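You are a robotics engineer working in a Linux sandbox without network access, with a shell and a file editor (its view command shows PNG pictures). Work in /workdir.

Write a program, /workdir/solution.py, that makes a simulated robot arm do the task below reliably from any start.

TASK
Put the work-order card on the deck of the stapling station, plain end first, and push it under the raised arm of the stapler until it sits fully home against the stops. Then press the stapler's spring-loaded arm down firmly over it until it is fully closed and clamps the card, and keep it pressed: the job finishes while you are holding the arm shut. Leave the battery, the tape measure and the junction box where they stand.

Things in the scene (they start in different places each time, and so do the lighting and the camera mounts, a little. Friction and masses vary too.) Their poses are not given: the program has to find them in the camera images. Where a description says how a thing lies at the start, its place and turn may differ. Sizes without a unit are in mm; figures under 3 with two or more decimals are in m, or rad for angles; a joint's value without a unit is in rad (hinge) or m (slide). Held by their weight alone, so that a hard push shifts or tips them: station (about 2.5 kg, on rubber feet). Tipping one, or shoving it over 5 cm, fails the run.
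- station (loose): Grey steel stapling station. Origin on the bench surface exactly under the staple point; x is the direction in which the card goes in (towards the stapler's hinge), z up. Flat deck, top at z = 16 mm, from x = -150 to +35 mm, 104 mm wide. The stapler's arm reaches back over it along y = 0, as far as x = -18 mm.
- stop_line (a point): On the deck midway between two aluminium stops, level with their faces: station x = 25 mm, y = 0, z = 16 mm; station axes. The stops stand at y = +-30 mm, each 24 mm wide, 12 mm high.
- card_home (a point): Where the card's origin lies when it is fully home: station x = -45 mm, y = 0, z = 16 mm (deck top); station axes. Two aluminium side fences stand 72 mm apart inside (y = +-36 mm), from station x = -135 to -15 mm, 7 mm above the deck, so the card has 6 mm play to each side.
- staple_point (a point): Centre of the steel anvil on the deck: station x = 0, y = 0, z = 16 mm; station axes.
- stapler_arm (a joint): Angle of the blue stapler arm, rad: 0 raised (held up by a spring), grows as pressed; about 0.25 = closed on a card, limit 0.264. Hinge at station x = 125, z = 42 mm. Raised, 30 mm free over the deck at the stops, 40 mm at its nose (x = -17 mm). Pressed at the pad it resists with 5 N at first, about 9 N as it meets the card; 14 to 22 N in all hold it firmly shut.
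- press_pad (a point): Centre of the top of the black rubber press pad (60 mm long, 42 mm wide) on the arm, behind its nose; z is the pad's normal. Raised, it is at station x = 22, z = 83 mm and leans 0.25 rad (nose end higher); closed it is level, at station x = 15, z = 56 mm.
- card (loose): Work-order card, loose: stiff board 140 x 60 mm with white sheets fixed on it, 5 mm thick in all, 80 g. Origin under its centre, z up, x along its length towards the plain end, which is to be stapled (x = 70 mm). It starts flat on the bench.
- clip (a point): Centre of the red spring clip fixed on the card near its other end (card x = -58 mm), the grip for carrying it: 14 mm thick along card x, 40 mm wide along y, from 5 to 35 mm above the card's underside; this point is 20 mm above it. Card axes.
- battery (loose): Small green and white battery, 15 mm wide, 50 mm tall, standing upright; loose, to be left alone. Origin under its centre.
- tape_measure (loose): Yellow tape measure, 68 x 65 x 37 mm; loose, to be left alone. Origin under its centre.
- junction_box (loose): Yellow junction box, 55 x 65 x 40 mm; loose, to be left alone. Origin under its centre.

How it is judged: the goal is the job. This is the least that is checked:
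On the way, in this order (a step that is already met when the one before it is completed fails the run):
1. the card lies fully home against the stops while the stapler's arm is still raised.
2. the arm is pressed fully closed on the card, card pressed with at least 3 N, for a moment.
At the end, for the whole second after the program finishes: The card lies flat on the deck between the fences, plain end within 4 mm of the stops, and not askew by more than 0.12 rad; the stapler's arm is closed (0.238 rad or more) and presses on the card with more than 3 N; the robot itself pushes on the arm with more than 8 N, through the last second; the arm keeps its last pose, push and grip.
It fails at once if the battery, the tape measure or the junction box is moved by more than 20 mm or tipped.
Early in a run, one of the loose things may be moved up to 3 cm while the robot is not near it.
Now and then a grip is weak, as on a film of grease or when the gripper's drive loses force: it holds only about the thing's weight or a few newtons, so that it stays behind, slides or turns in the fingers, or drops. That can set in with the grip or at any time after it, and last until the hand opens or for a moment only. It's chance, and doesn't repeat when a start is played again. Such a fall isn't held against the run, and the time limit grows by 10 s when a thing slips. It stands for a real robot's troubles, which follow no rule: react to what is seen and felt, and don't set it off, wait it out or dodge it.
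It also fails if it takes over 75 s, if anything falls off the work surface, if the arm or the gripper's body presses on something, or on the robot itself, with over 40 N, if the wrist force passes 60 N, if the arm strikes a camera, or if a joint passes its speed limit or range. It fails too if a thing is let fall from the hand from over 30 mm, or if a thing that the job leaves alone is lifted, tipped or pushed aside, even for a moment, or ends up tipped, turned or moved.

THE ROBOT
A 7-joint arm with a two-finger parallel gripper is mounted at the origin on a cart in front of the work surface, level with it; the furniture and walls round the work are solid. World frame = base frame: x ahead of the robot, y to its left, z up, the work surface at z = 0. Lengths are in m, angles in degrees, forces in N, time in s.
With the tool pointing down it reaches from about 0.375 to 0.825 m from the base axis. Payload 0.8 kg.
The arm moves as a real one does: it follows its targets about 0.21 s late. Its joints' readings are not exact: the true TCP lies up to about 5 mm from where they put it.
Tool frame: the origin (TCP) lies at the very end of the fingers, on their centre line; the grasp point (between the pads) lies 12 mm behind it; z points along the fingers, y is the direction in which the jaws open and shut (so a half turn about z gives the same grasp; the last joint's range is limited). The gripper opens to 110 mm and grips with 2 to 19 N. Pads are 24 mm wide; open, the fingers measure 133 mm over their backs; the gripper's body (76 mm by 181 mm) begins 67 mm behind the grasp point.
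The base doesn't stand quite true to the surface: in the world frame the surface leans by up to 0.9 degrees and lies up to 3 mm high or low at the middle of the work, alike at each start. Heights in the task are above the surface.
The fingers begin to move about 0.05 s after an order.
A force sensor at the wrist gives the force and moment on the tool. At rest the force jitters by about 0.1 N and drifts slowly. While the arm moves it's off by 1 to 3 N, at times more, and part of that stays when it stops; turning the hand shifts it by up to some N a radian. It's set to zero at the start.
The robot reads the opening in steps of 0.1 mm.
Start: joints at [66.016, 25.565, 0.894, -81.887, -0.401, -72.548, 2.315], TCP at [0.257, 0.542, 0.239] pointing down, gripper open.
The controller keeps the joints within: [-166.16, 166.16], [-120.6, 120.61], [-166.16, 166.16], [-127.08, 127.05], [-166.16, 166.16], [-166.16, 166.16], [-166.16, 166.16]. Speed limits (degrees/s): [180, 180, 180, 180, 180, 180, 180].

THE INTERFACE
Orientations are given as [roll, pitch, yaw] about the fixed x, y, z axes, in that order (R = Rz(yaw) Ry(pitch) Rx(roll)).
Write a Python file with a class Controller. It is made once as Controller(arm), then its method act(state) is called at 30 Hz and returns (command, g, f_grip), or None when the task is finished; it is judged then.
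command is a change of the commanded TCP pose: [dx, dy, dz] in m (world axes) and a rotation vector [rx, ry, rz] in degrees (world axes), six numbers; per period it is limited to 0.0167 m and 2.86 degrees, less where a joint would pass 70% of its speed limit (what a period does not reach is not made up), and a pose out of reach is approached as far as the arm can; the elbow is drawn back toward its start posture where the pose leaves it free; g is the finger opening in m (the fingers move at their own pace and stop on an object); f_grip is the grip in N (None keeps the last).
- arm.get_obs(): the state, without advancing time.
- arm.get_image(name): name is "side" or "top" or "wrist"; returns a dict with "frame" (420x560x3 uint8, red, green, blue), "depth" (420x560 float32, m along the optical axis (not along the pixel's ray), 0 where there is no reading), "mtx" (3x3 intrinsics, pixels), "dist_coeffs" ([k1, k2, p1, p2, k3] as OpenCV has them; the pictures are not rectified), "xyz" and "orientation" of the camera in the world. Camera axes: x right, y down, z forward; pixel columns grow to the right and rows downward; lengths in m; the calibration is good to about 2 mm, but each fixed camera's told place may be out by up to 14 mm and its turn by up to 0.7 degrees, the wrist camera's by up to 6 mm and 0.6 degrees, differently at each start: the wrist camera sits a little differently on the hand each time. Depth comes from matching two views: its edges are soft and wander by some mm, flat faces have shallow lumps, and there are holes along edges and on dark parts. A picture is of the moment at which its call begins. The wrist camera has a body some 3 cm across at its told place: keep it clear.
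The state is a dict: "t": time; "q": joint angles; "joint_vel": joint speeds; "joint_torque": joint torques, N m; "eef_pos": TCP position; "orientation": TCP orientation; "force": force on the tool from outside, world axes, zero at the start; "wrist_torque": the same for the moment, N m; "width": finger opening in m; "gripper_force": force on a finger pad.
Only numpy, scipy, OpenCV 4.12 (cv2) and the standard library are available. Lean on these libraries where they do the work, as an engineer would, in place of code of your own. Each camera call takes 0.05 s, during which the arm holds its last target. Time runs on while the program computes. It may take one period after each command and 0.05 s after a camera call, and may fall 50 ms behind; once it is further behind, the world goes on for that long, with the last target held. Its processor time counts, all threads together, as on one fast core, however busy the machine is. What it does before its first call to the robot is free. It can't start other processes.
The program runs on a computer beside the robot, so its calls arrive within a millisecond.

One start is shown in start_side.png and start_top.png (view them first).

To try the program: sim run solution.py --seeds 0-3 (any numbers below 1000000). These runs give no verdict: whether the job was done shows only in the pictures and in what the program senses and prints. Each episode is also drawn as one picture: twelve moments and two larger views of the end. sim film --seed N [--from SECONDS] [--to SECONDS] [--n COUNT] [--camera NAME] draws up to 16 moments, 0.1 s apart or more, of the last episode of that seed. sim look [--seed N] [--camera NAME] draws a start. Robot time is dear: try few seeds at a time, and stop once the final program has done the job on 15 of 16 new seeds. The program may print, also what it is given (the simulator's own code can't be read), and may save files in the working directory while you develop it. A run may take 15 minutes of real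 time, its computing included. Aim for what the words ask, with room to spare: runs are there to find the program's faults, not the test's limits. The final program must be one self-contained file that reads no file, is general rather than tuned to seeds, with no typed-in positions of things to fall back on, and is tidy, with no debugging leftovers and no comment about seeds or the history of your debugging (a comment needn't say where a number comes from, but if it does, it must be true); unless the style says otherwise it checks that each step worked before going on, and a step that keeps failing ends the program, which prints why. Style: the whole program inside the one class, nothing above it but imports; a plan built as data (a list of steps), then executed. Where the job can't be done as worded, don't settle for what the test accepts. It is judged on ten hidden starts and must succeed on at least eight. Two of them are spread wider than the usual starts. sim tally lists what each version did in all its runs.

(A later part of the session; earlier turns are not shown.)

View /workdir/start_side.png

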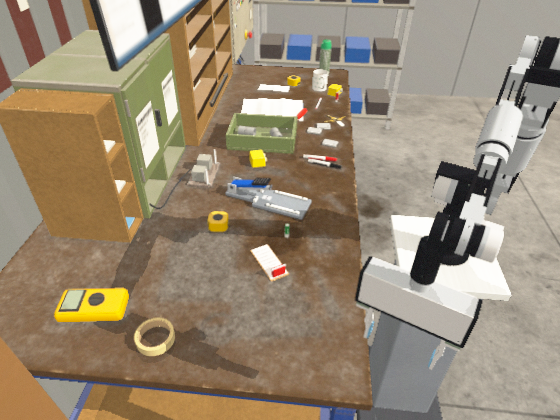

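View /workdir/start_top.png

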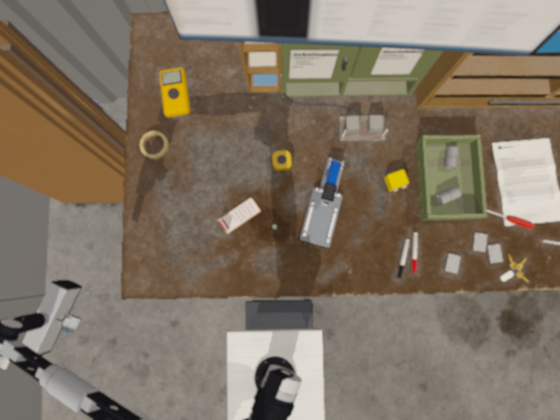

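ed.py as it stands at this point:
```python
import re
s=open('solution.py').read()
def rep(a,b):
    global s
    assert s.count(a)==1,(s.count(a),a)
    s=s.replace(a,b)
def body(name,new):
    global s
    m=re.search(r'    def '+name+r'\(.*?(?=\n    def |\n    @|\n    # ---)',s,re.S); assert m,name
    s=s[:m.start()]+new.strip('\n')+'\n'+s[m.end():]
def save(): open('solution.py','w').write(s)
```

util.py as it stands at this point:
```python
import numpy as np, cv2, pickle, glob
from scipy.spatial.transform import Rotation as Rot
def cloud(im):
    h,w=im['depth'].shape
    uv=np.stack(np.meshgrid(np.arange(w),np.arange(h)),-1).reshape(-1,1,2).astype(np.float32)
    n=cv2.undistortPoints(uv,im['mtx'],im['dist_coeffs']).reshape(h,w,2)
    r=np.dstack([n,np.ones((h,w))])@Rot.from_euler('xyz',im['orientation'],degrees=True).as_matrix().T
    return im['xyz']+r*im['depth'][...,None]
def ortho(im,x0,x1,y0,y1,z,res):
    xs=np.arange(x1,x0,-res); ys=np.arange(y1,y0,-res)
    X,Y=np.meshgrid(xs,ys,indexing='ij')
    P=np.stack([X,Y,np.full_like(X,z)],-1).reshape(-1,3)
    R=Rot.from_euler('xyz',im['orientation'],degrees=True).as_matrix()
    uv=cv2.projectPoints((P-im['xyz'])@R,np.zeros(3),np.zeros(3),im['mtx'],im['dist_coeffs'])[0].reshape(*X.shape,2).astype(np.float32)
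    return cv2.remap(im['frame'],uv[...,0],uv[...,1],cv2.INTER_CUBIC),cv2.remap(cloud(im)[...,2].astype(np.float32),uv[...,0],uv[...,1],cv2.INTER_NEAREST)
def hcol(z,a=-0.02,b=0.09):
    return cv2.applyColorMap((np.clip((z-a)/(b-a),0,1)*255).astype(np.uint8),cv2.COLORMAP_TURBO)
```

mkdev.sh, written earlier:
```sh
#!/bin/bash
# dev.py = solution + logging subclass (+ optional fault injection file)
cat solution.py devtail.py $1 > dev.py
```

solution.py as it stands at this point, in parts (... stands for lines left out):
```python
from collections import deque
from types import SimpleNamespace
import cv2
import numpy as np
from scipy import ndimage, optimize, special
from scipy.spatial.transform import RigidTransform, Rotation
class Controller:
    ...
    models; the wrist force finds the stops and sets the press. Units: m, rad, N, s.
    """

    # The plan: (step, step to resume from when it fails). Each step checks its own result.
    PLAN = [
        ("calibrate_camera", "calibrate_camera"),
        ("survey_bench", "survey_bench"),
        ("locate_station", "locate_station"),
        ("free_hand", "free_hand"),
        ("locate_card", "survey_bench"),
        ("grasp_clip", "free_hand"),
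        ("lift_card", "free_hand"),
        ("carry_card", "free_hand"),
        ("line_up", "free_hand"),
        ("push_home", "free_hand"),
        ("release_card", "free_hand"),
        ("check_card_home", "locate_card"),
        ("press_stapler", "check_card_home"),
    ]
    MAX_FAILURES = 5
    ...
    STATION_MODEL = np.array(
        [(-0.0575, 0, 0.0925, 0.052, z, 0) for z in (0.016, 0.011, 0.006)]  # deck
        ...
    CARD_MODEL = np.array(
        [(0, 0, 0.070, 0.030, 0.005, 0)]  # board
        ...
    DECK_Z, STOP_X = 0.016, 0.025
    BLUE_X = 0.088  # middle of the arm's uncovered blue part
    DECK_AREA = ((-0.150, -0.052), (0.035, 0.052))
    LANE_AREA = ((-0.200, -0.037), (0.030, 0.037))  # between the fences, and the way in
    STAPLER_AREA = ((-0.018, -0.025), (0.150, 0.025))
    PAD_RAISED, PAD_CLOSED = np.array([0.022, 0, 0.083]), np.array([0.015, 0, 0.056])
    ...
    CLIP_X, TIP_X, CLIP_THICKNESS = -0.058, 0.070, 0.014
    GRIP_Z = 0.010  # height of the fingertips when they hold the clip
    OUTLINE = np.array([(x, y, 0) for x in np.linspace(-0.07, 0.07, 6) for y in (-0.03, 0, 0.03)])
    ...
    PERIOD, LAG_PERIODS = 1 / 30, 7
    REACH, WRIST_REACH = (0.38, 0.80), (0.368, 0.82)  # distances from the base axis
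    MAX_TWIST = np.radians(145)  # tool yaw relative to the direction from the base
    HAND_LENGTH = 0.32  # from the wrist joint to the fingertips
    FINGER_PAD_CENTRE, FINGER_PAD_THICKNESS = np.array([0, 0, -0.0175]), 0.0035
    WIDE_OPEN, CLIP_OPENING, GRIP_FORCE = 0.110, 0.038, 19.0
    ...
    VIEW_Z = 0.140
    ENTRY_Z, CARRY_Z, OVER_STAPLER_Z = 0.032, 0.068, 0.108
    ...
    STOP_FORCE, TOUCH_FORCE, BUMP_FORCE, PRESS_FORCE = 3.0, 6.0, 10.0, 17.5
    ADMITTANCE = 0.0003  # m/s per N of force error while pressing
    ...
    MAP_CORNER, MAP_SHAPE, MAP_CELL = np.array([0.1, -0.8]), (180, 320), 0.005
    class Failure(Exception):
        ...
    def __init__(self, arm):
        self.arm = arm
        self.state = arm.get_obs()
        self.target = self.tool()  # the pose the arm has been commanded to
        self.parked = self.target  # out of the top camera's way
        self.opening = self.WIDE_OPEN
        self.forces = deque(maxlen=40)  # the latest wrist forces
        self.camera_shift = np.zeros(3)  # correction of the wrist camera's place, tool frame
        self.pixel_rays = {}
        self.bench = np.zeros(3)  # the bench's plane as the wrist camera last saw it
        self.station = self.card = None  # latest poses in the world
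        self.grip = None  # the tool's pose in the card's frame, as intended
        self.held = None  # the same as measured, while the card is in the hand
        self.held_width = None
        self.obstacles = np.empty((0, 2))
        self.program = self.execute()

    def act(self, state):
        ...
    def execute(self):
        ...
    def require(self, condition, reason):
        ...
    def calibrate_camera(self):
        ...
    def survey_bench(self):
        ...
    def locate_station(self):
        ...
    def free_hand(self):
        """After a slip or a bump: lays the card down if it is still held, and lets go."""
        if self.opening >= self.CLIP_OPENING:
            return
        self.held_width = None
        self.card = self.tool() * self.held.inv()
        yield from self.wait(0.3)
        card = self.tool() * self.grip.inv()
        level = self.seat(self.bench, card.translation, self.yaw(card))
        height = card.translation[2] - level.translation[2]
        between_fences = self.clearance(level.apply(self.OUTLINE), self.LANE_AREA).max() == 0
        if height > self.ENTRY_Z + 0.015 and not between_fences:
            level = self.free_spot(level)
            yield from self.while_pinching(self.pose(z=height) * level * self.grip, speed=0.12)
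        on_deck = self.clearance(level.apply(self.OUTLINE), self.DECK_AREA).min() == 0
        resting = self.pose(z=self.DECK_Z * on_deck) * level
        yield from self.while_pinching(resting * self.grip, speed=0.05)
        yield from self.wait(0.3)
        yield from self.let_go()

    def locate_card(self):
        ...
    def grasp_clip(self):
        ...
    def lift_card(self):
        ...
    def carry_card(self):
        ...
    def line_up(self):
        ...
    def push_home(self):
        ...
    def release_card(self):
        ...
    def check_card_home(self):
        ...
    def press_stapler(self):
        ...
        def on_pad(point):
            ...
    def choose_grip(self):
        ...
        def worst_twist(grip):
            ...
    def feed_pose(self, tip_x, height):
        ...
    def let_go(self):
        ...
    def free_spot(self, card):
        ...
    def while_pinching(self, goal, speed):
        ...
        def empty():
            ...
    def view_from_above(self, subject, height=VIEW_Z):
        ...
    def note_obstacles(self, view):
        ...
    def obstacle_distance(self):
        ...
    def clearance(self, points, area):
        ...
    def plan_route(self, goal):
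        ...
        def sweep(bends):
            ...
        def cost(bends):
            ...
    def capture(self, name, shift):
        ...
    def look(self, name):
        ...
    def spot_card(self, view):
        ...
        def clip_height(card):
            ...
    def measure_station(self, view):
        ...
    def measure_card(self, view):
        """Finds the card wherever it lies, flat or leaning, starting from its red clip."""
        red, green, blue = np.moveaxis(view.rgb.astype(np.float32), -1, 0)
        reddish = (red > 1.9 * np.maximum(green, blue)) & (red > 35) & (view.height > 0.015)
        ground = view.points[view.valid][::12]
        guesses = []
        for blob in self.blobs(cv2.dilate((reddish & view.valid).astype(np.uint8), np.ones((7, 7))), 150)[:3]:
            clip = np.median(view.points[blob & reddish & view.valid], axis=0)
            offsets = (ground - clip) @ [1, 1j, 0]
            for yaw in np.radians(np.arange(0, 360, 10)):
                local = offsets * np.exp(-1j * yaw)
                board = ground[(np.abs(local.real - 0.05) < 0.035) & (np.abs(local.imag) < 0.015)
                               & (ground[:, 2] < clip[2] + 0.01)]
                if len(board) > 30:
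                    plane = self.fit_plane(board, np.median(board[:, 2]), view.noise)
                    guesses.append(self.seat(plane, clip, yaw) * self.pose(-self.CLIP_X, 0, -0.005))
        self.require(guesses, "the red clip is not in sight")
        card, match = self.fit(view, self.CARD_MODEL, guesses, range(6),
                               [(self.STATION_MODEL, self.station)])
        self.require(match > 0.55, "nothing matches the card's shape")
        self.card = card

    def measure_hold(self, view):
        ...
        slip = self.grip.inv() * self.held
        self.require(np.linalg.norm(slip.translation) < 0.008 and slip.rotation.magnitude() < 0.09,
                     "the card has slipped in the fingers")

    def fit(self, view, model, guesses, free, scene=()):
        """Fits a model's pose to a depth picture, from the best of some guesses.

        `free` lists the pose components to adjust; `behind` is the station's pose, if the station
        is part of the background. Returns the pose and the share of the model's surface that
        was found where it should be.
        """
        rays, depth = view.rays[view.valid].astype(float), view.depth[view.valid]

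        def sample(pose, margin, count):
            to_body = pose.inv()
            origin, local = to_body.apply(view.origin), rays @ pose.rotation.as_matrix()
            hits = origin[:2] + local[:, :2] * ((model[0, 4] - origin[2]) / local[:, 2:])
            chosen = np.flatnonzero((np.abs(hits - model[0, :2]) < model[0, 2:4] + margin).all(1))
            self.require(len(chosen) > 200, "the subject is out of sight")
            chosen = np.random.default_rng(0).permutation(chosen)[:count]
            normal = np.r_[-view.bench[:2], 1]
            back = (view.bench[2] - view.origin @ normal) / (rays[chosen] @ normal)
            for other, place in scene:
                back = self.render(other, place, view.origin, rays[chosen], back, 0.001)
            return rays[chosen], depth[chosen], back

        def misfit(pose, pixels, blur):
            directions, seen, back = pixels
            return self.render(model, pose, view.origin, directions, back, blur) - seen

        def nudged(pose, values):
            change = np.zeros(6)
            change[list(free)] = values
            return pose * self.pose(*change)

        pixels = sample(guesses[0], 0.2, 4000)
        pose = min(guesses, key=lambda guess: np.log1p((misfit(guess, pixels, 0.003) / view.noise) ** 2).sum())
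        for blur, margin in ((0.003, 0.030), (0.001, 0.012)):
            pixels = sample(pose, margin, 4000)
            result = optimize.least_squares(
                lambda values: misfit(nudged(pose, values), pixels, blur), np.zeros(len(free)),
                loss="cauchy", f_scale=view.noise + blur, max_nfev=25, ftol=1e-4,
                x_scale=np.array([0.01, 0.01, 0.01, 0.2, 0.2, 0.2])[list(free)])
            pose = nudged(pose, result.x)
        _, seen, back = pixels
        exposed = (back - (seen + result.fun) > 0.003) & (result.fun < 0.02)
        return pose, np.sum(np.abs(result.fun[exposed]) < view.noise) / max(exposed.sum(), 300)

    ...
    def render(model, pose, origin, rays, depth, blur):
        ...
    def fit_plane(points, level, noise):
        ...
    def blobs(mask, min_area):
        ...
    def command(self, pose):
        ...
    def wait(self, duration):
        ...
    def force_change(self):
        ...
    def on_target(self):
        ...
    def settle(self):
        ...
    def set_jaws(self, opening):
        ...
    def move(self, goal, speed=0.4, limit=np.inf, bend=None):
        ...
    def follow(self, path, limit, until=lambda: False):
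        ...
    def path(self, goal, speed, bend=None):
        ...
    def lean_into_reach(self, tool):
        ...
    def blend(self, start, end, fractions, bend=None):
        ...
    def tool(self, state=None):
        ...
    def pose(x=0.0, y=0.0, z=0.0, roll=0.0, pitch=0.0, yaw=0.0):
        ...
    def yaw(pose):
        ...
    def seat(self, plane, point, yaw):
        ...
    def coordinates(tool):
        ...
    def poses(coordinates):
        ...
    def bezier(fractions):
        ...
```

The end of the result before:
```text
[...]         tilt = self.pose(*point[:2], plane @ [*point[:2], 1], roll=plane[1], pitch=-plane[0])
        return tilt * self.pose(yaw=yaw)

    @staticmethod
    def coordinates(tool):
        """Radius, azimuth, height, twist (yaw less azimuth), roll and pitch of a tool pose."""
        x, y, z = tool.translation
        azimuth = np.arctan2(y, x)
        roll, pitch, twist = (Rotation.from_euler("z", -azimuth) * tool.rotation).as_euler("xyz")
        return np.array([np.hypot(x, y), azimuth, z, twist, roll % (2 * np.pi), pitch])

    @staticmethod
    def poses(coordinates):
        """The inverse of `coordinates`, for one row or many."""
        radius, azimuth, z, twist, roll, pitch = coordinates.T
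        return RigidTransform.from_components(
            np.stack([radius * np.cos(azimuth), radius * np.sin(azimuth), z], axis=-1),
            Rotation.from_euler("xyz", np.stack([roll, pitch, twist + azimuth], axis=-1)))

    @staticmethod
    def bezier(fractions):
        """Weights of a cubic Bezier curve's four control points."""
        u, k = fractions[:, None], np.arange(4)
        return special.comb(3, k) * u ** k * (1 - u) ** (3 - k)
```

```bash
cd /workdir; python3 - <<'E'
import ed,re
from ed import rep,body,save
rep('("locate_station", "locate_station")','("locate_station", "survey_bench")')
rep('''        if self.opening >= self.CLIP_OPENING:
''','''        if min(self.opening, self.state["width"]) > self.CLIP_OPENING - 0.005:
''')
rep('''        `free` lists the pose components to adjust; `behind` is the station's pose, if the station
        is part of the background. Returns the pose and the share of the model's surface that
        was found where it should be.
''','''        `free` lists the pose components to adjust, `scene` the (model, pose) of other things in
        view. Returns the pose and the share of the model's surface found where it should be.
''')
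rep('''        pose = min(guesses, key=lambda guess: np.log1p((misfit(guess, pixels, 0.003) / view.noise) ** 2).sum())
''','''        costs = [np.log1p((misfit(guess, pixels, 0.003) / view.noise) ** 2).sum() for guess in guesses]
        pose = guesses[np.argmin(costs)]
''')
rep('''        reddish = (red > 1.9 * np.maximum(green, blue)) & (red > 35) & (view.height > 0.015)
''','''        reddish = (red > 1.9 * np.maximum(green, blue)) & (red > 35) & (view.height > 0.015) & view.valid
''')
rep("cv2.dilate((reddish & view.valid).astype(np.uint8)","cv2.dilate(reddish.astype(np.uint8)")
rep("blob & reddish & view.valid","blob & reddish")
rep('''        self.held_width = None
        self.obstacles = np.empty((0, 2))
''','''        self.held_width = None  # the jaws' opening on the clip, while the grip is being watched
        self.obstacles = np.empty((0, 2))  # points of things that stand on the bench
''')
save()
E
sed -n 288,325p solution.py; awk 'length>110' solution.py; sim run solution.py --seeds 100-103
```

```text
        yield from self.settle()
        unloaded = np.mean(list(self.forces)[-6:], axis=0)
        wanted = unloaded + self.station.rotation.apply([0, 0, self.PRESS_FORCE])
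        yield from self.move(on_pad(self.PAD_RAISED), speed=0.04)
        yield from self.follow(self.path(on_pad(self.PAD_CLOSED), speed=0.025), self.PRESS_FORCE)
        steady = 0
        for _ in range(int(10 / self.PERIOD)):
            excess = self.state["force"] - wanted
            steady = steady + 1 if abs(excess[2]) < 1.2 else 0
            if steady * self.PERIOD > 1.0:
                break
            lead = 3 * (self.forces[-1] - self.forces[-6])  # allows for the arm's lag
            velocity = np.clip(self.ADMITTANCE * (excess + lead), -0.003, 0.003)
            yield from self.command(self.pose(*(velocity * self.PERIOD)) * self.target)
        gap = self.station.inv().apply(self.state["eef_pos"])[2] - self.PAD_CLOSED[2]
        self.require(abs(excess[2]) < 3, f"the push is off by {excess[2]:.1f} N")
        self.require(-0.008 < gap < 0.003, f"the pad is {gap:.4f} m above its closed height")

    # ------------------------------------------------------------------ handling

    def choose_grip(self):
        """Jaws across the clip's thickness, the way round that suits the last joint best."""
        def worst_twist(grip):
            at_station = self.station * self.pose(x=-0.1)
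            return max(abs(self.coordinates(card * grip)[3]) for card in (self.card, at_station))

        if self.grip is None or worst_twist(self.grip) > self.MAX_TWIST:
            self.grip = min((self.pose(self.CLIP_X, 0, self.GRIP_Z, roll=np.pi, yaw=yaw)
                             for yaw in (np.pi / 2, -np.pi / 2)), key=worst_twist)

    def feed_pose(self, tip_x, height):
        """Tool pose that holds the card's plain end at a place on the station's centre line.

        Where the clip would be too near the base to reach, the card is pitched nose down,
        which leans the wrist away from the base.
        """
        for pitch in np.radians(np.arange(0, 12, 0.25)):
            tip = self.station * self.pose(tip_x, 0, height, pitch=pitch)
seed 100: ran (38.16 s, 1.79 s of it while the program computed)
  peaks (forces smoothed over 0.04 s; joint_speed as a share of its limit): {'wrist_N': 19.43, 'joint_speed': 0.49}
  printed:
    36.9 s: done, the stapler is held shut on the card.
seed 101: ran (35.59 s, 1.96 s of it while the program computed)
  peaks (forces smoothed over 0.04 s; joint_speed as a share of its limit): {'wrist_N': 19.43, 'joint_speed': 0.51}
  printed:
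    34.3 s: done, the stapler is held shut on the card.
seed 102: ran (33.84 s, 1.61 s of it while the program computed)
  peaks (forces smoothed over 0.04 s; joint_speed as a share of its limit): {'wrist_N': 20.09, 'joint_speed': 0.44}
  printed:
    32.5 s: done, the stapler is held shut on the card.
seed 103: ran (35.2 s, 1.83 s of it while the program computed)
  peaks (forces smoothed over 0.04 s; joint_speed as a share of its limit): {'wrist_N': 19.5, 'joint_speed': 0.38}
  printed:
    33.9 s: done, the stapler is held shut on the card.
seed 100 drawn, picture: /workdir/pics/film_26_100.png
seed 101 drawn, picture: /workdir/pics/film_26_101.png
seed 102 drawn, picture: /workdir/pics/film_26_102.png
seed 103 drawn, picture: /workdir/pics/film_26_103.png
4 run
```

```bash
cd /workdir; cat > ends.py <<'E'
import sys,cv2,glob,numpy as np,os
t=[]
for s in sys.argv[1:]:
    im=cv2.imread(max(glob.glob(f'pics/film_*_{s}.png'),key=os.path.getmtime))[675:]
    im=cv2.resize(np.hstack([im[100:400,:600],im[100:400,720:1120]]),None,fx=.85,fy=.85,interpolation=cv2.INTER_AREA); cv2.putText(im,s,(5,20),0,.7,(0,255,255),2); t.append(im)
cv2.imwrite('m.png',np.vstack([np.hstack(t[i:i+2]) for i in range(0,len(t),2)]))
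E
sim run solution.py --seeds 104-107 | grep -v drawn; python3 ends.py $(seq 100 107)
```

View /workdir/m.png

```text
seed 104: ran (53.03 s, 2.9 s of it while the program computed)
  peaks (forces smoothed over 0.04 s; joint_speed as a share of its limit): {'wrist_N': 19.66, 'joint_speed': 0.43}
  printed:
    11.3 s: carry_card failed: the grip has gone weak
    22.8 s: carry_card failed: the grip has gone weak
    51.7 s: done, the stapler is held shut on the card.
seed 105: ran (32.75 s, 1.85 s of it while the program computed)
  peaks (forces smoothed over 0.04 s; joint_speed as a share of its limit): {'wrist_N': 19.74, 'joint_speed': 0.39}
  printed:
    31.4 s: done, the stapler is held shut on the card.
seed 106: ran (34.65 s, 1.98 s of it while the program computed)
  peaks (forces smoothed over 0.04 s; joint_speed as a share of its limit): {'wrist_N': 19.66, 'joint_speed': 0.49}
  printed:
    33.4 s: done, the stapler is held shut on the card.
seed 107: ran (41.25 s, 2.0 s of it while the program computed)
  peaks (forces smoothed over 0.04 s; joint_speed as a share of its limit): {'wrist_N': 19.88, 'joint_speed': 0.47}
  printed:
    10.8 s: lift_card failed: the jaws have lost the clip
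    40.0 s: done, the stapler is held shut on the card.
4 run
```

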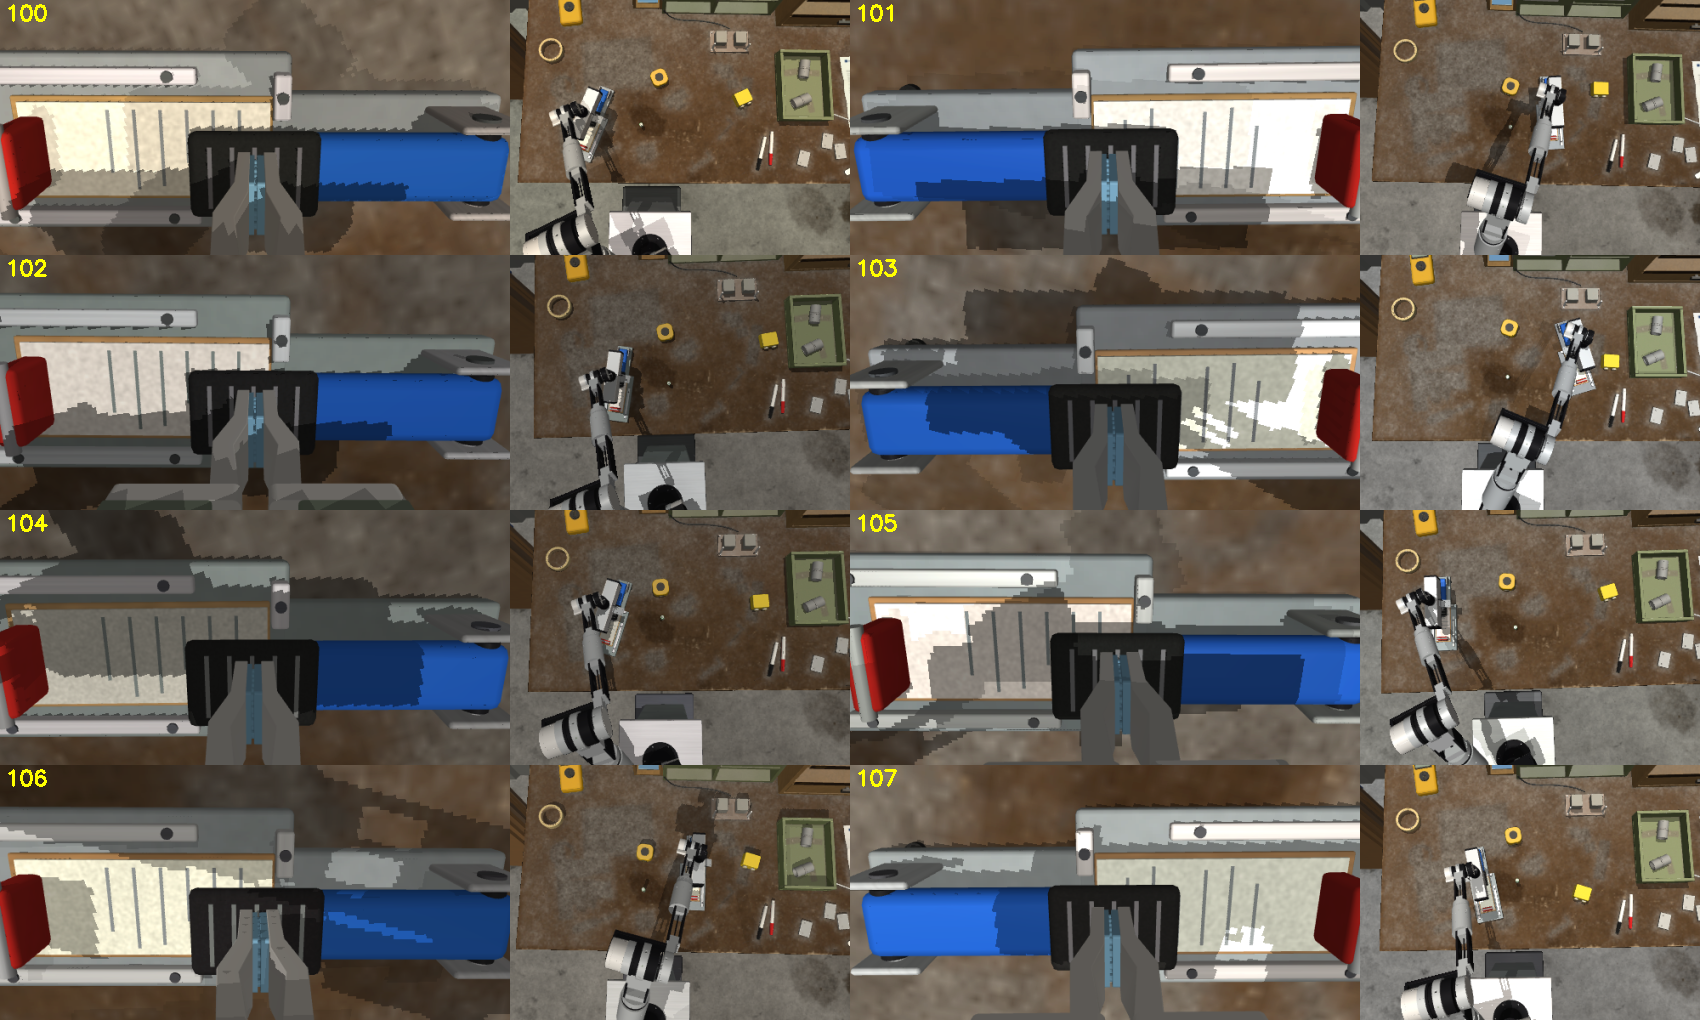

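```bash
cd /workdir; sim film --seed 104 --from 10.8 --to 26 --n 16 --camera wrist | awk '{print $2}' | xargs -I{} cp {} m2.png; sim run solution.py --seeds 108-111 | grep -v drawn
```

View /workdir/m2.png

```text
seed 108: ran (34.36 s, 1.79 s of it while the program computed)
  peaks (forces smoothed over 0.04 s; joint_speed as a share of its limit): {'wrist_N': 19.63, 'joint_speed': 0.47}
  printed:
    33.1 s: done, the stapler is held shut on the card.
seed 109: ran (36.06 s, 1.96 s of it while the program computed)
  peaks (forces smoothed over 0.04 s; joint_speed as a share of its limit): {'wrist_N': 19.6, 'joint_speed': 0.5}
  printed:
    34.8 s: done, the stapler is held shut on the card.
seed 110: ran (35.48 s, 1.61 s of it while the program computed)
  peaks (forces smoothed over 0.04 s; joint_speed as a share of its limit): {'wrist_N': 19.64, 'joint_speed': 0.22}
  printed:
    34.2 s: done, the stapler is held shut on the card.
seed 111: ran (33.12 s, 2.02 s of it while the program computed)
  peaks (forces smoothed over 0.04 s; joint_speed as a share of its limit): {'wrist_N': 19.47, 'joint_speed': 0.54}
  printed:
    31.8 s: done, the stapler is held shut on the card.
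4 run
```

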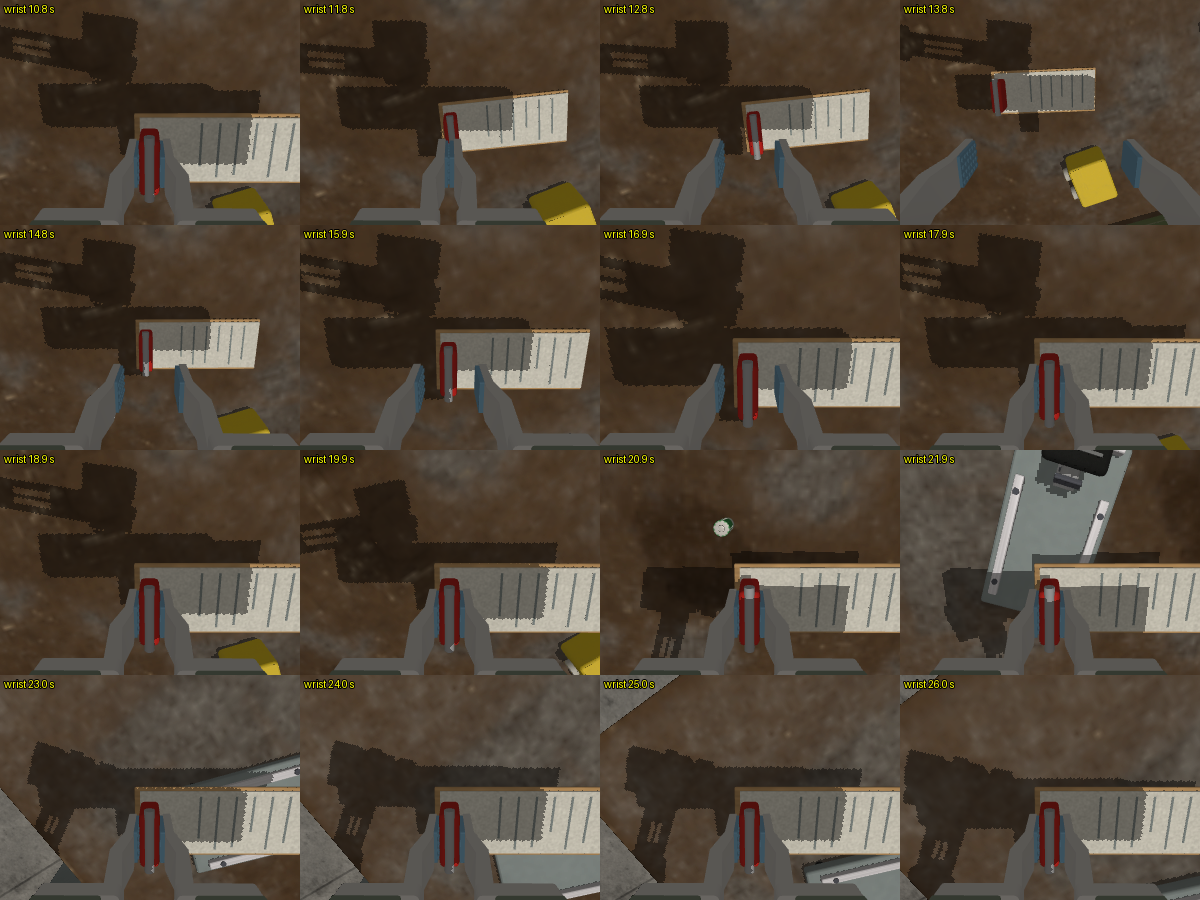

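```bash
cd /workdir; sim run solution.py --seeds 112-115 | grep -v drawn; python3 ends.py $(seq 108 115); sim tally
```

View /workdir/m.png

```text
seed 112: ran (33.21 s, 1.81 s of it while the program computed)
  peaks (forces smoothed over 0.04 s; joint_speed as a share of its limit): {'wrist_N': 19.7, 'joint_speed': 0.45}
  printed:
    31.9 s: done, the stapler is held shut on the card.
seed 113: ran (65.81 s, 5.62 s of it while the program computed)
  peaks (forces smoothed over 0.04 s; joint_speed as a share of its limit): {'wrist_N': 4.91, 'joint_speed': 0.44}
  printed:
    21.3 s: check_card_home failed: nothing matches the card's shape
    22.7 s: locate_card failed: nothing matches the card's shape
    31.0 s: locate_card failed: nothing matches the card's shape
    42.2 s: locate_card failed: nothing matches the card's shape
    53.2 s: locate_card failed: nothing matches the card's shape
    64.3 s: locate_card failed: nothing matches the card's shape
    Giving up: locate_card keeps failing.
seed 114: ran (34.74 s, 1.71 s of it while the program computed)
  peaks (forces smoothed over 0.04 s; joint_speed as a share of its limit): {'wrist_N': 19.52, 'joint_speed': 0.5}
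  printed:
    33.4 s: done, the stapler is held shut on the card.
seed 115: ran (31.44 s, 1.51 s of it while the program computed)
  peaks (forces smoothed over 0.04 s; joint_speed as a share of its limit): {'wrist_N': 21.26, 'joint_speed': 0.44}
  printed:
    30.1 s: done, the stapler is held shut on the card.
4 run
versions 1-3: 4 runs
version 4, dev.py: 2 runs, on seeds 2-3; peak wrist force 25 N, highest fall 0 mm, largest shift of a thing to be left alone 0 mm
version 5, dev.py: 5 runs, on seeds 10-14; peak wrist force 24 N, highest fall 0 mm, largest shift of a thing to be left alone 0 mm
version 6, dev.py: 1 runs, on seeds 15; peak wrist force 20 N, highest fall 50 mm, largest shift of a thing to be left alone 0 mm
version 7, dev.py: 1 runs, on seeds 16; peak wrist force 20 N, highest fall 0 mm, largest shift of a thing to be left alone 0 mm
version 8, dev.py: 1 runs, on seeds 17; peak wrist force 20 N, highest fall 33 mm, largest shift of a thing to be left alone 0 mm
version 9, dev.py: 2 runs, on seeds 18-19; peak wrist force 63 N, highest fall 33 mm, largest shift of a thing to be left alone 0 mm
version 10, dev.py: 1 runs, on seeds 21; peak wrist force 19 N, highest fall 28 mm, largest shift of a thing to be left alone 0 mm
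version 11, dev.py: 1 runs, on seeds 20; peak wrist force 20 N, highest fall 0 mm, largest shift of a thing to be left alone 0 mm
version 12, dev.py: 1 runs, on seeds 22; peak wrist force 20 N, highest fall 0 mm, largest shift of a thing to be left alone 0 mm
version 13, dev.py: 2 runs, on seeds 19,29; peak wrist force 22 N, highest fall 29 mm, largest shift of a thing to be left alone 0 mm
version 14, dev.py: 1 runs, on seeds 26; peak wrist force 20 N, highest fall 0 mm, largest shift of a thing to be left alone 0 mm
version 15, solution.py as it stands: 16 runs, on seeds 100-115; peak wrist force 21 N, highest fall 25 mm, largest shift of a thing to be left alone 0 mm
```

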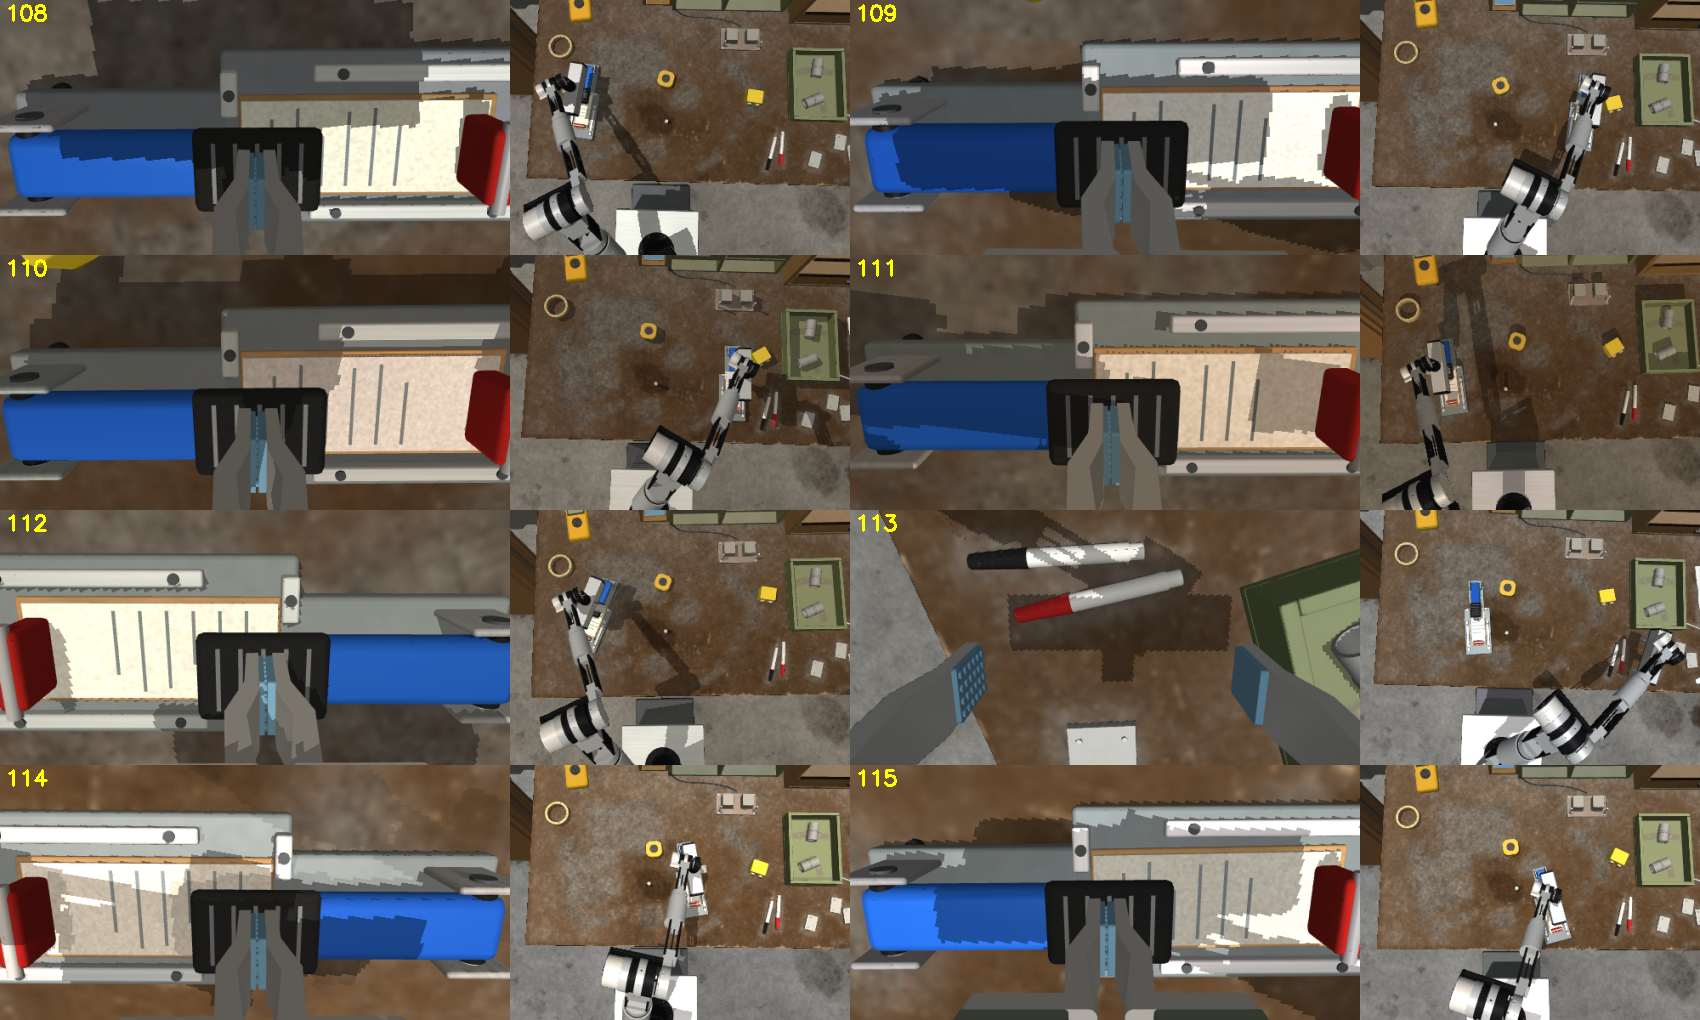

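```bash
cd /workdir; sim film --seed 113 --from 19 --to 22.6 --n 4 --camera wrist | awk '{print $2}' | xargs -I{} cp {} m2.png; cat > t7.py <<'E'
from util import *
from solution import Controller as C
from scipy.spatial.transform import RigidTransform as T
class Arm:
    def get_obs(s): return s.st
    def get_image(s,n): return s.im[n]
show=lambda P:np.r_[P.translation*1000,P.rotation.as_euler('xyz',degrees=True)].round(1)
np.set_printoptions(suppress=True)
for f in sorted(glob.glob('data/run_*')):
    d=pickle.load(open(f,'rb')); a=Arm(); a.st=d['ims'][0][2]; a.im={'wrist':d['ims'][0][3]}; c=C(a); list(c.calibrate_camera())
    _,_,a.st,im=[i for i in d['ims'] if i[0]=='check_card_home'][-1]; a.im={'wrist':im}; v=c.look('wrist'); S=T.from_matrix(d['station']); out=[]
    def fit(*x,f=c.fit): r=f(*x); out.append(round(float(r[1]),2)); return r
    c.fit=fit
    for dz,dy in((0,0),(.001,0),(.002,0),(.003,0),(-.002,0),(0,.003),(0,-.003)):
        c.station=S*c.pose(y=dy,z=dz)
        try: c.measure_card(v)
        except c.Failure: pass
    r,g,b=np.moveaxis(v.rgb.astype(float),-1,0); red=(r>1.9*np.maximum(g,b))&(r>35)&(v.height>.015)&v.valid
    print(f[9:-4],out,'red px',red.sum(),'low',(red&(v.height<.024)).sum())
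E
OMP_NUM_THREADS=1 python3 t7.py
```

View /workdir/m2.png

```text
-60.03791 [0.86, 0.85, 0.84, 0.37, 0.87, 0.84, 0.84] red px 1543 low 3
-60.03852 [0.85, 0.84, 0.83, 0.31, 0.87, 0.84, 0.85] red px 1485 low 11
-60.03986 [0.84, 0.82, 0.82, 0.29, 0.86, 0.84, 0.83] red px 1524 low 37
-60.04168 [0.85, 0.85, 0.83, 0.35, 0.85, 0.84, 0.85] red px 1427 low 14
-60.04230 [0.84, 0.84, 0.83, 0.32, 0.84, 0.82, 0.83] red px 741 low 0
-60.04469 [0.83, 0.84, 0.82, 0.27, 0.85, 0.82, 0.81] red px 1422 low 22
17231 [0.84, 0.85, 0.84, 0.35, 0.86, 0.87, 0.85] red px 1551 low 6
17623 [0.83, 0.84, 0.82, 0.33, 0.85, 0.85, 0.84] red px 1521 low 8
21229 [0.83, 0.83, 0.84, 0.32, 0.86, 0.82, 0.85] red px 1551 low 20
29496 [0.82, 0.84, 0.81, 0.28, 0.85, 0.83, 0.83] red px 1500 low 1
35162 [0.83, 0.83, 0.82, 0.37, 0.85, 0.83, 0.84] red px 813 low 0
58493 [0.83, 0.84, 0.82, 0.36, 0.85, 0.85, 0.85] red px 341 low 0
82167 [0.85, 0.84, 0.85, 0.34, 0.86, 0.83, 0.83] red px 940 low 5
86280 [0.85, 0.83, 0.85, 0.3, 0.86, 0.83, 0.84] red px 1489 low 23
87646 [0.83, 0.83, 0.83, 0.37, 0.85, 0.83, 0.84] red px 1617 low 4
9797 [0.83, 0.83, 0.82, 0.32, 0.85, 0.83, 0.84] red px 1551 low 8
```

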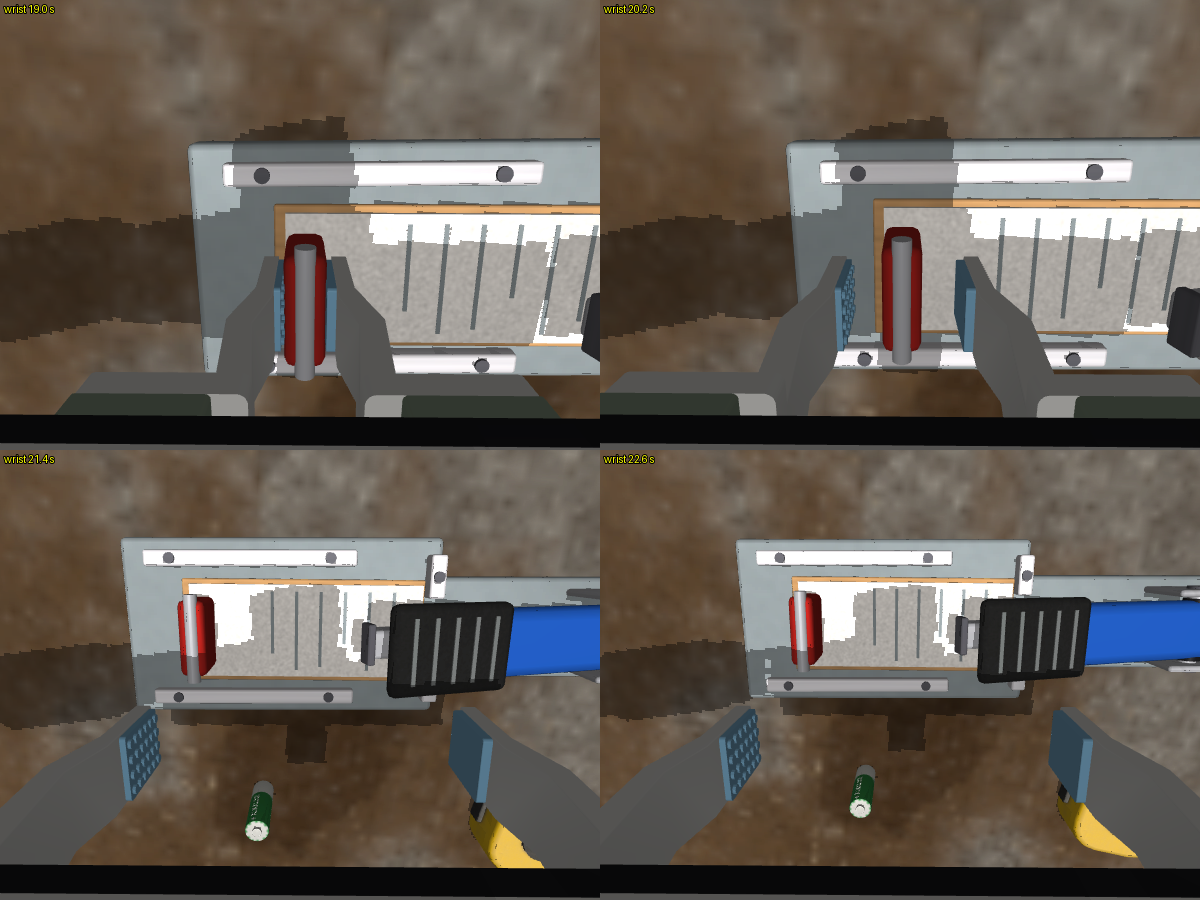

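```bash
cd /workdir; python3 - <<'E'
s=open('solution.py').read()
a='''        card, match = self.fit(view, self.CARD_MODEL, guesses, range(6),
                               [(self.STATION_MODEL, self.station)])
'''
b='''        station = self.seat(view.bench, self.station.translation, self.yaw(self.station))
        card, match = self.fit(view, self.CARD_MODEL, guesses, range(6), [(self.STATION_MODEL, station)])
'''
assert s.count(a)==1
open('patched.py','w').write(s.replace(a,b))
E
diff -u --label solution.py --label solution.py solution.py patched.py > station_height.patch
sed 's/from solution import/from patched import/' t7.py > t8.py; OMP_NUM_THREADS=1 python3 t8.py | cut -d']' -f1
mkdir -p dev; mv t?.py off.py util.py plot.py tr.py ends.py ed.py inj.py tail2.py dev.py devtail.py mkdev.sh fn.sh probe*.py patched.py looks*.txt o.txt m.png m2.png data dev/; rm -rf __pycache__; ls; sim tally | tail -1
```

```text
-60.03791 [0.86, 0.86, 0.85, 0.85, 0.84, 0.84, 0.84
-60.03852 [0.85, 0.85, 0.84, 0.84, 0.83, 0.84, 0.85
-60.03986 [0.84, 0.84, 0.84, 0.84, 0.84, 0.84, 0.83
-60.04168 [0.85, 0.85, 0.85, 0.85, 0.85, 0.84, 0.85
-60.04230 [0.84, 0.84, 0.84, 0.84, 0.84, 0.82, 0.83
-60.04469 [0.83, 0.82, 0.82, 0.83, 0.83, 0.82, 0.81
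17231 [0.84, 0.84, 0.84, 0.84, 0.85, 0.87, 0.85
17623 [0.83, 0.85, 0.84, 0.83, 0.84, 0.85, 0.84
21229 [0.83, 0.84, 0.83, 0.82, 0.82, 0.82, 0.85
29496 [0.82, 0.85, 0.83, 0.85, 0.85, 0.83, 0.83
35162 [0.83, 0.83, 0.83, 0.83, 0.83, 0.83, 0.84
58493 [0.83, 0.84, 0.84, 0.84, 0.84, 0.83, 0.85
82167 [0.85, 0.83, 0.85, 0.83, 0.85, 0.82, 0.83
86280 [0.85, 0.84, 0.85, 0.85, 0.84, 0.83, 0.84
87646 [0.83, 0.84, 0.84, 0.84, 0.83, 0.83, 0.84
9797 [0.83, 0.84, 0.85, 0.85, 0.84, 0.83, 0.84
dev
pics
solution.py
start_side.png
start_top.png
station_height.patch
version 15, solution.py as it stands: 16 runs, on seeds 100-115; peak wrist force 21 N, highest fall 25 mm, largest shift of a thing to be left alone 0 mm
mv: cannot stat 'tr.py': No such file or directory
```

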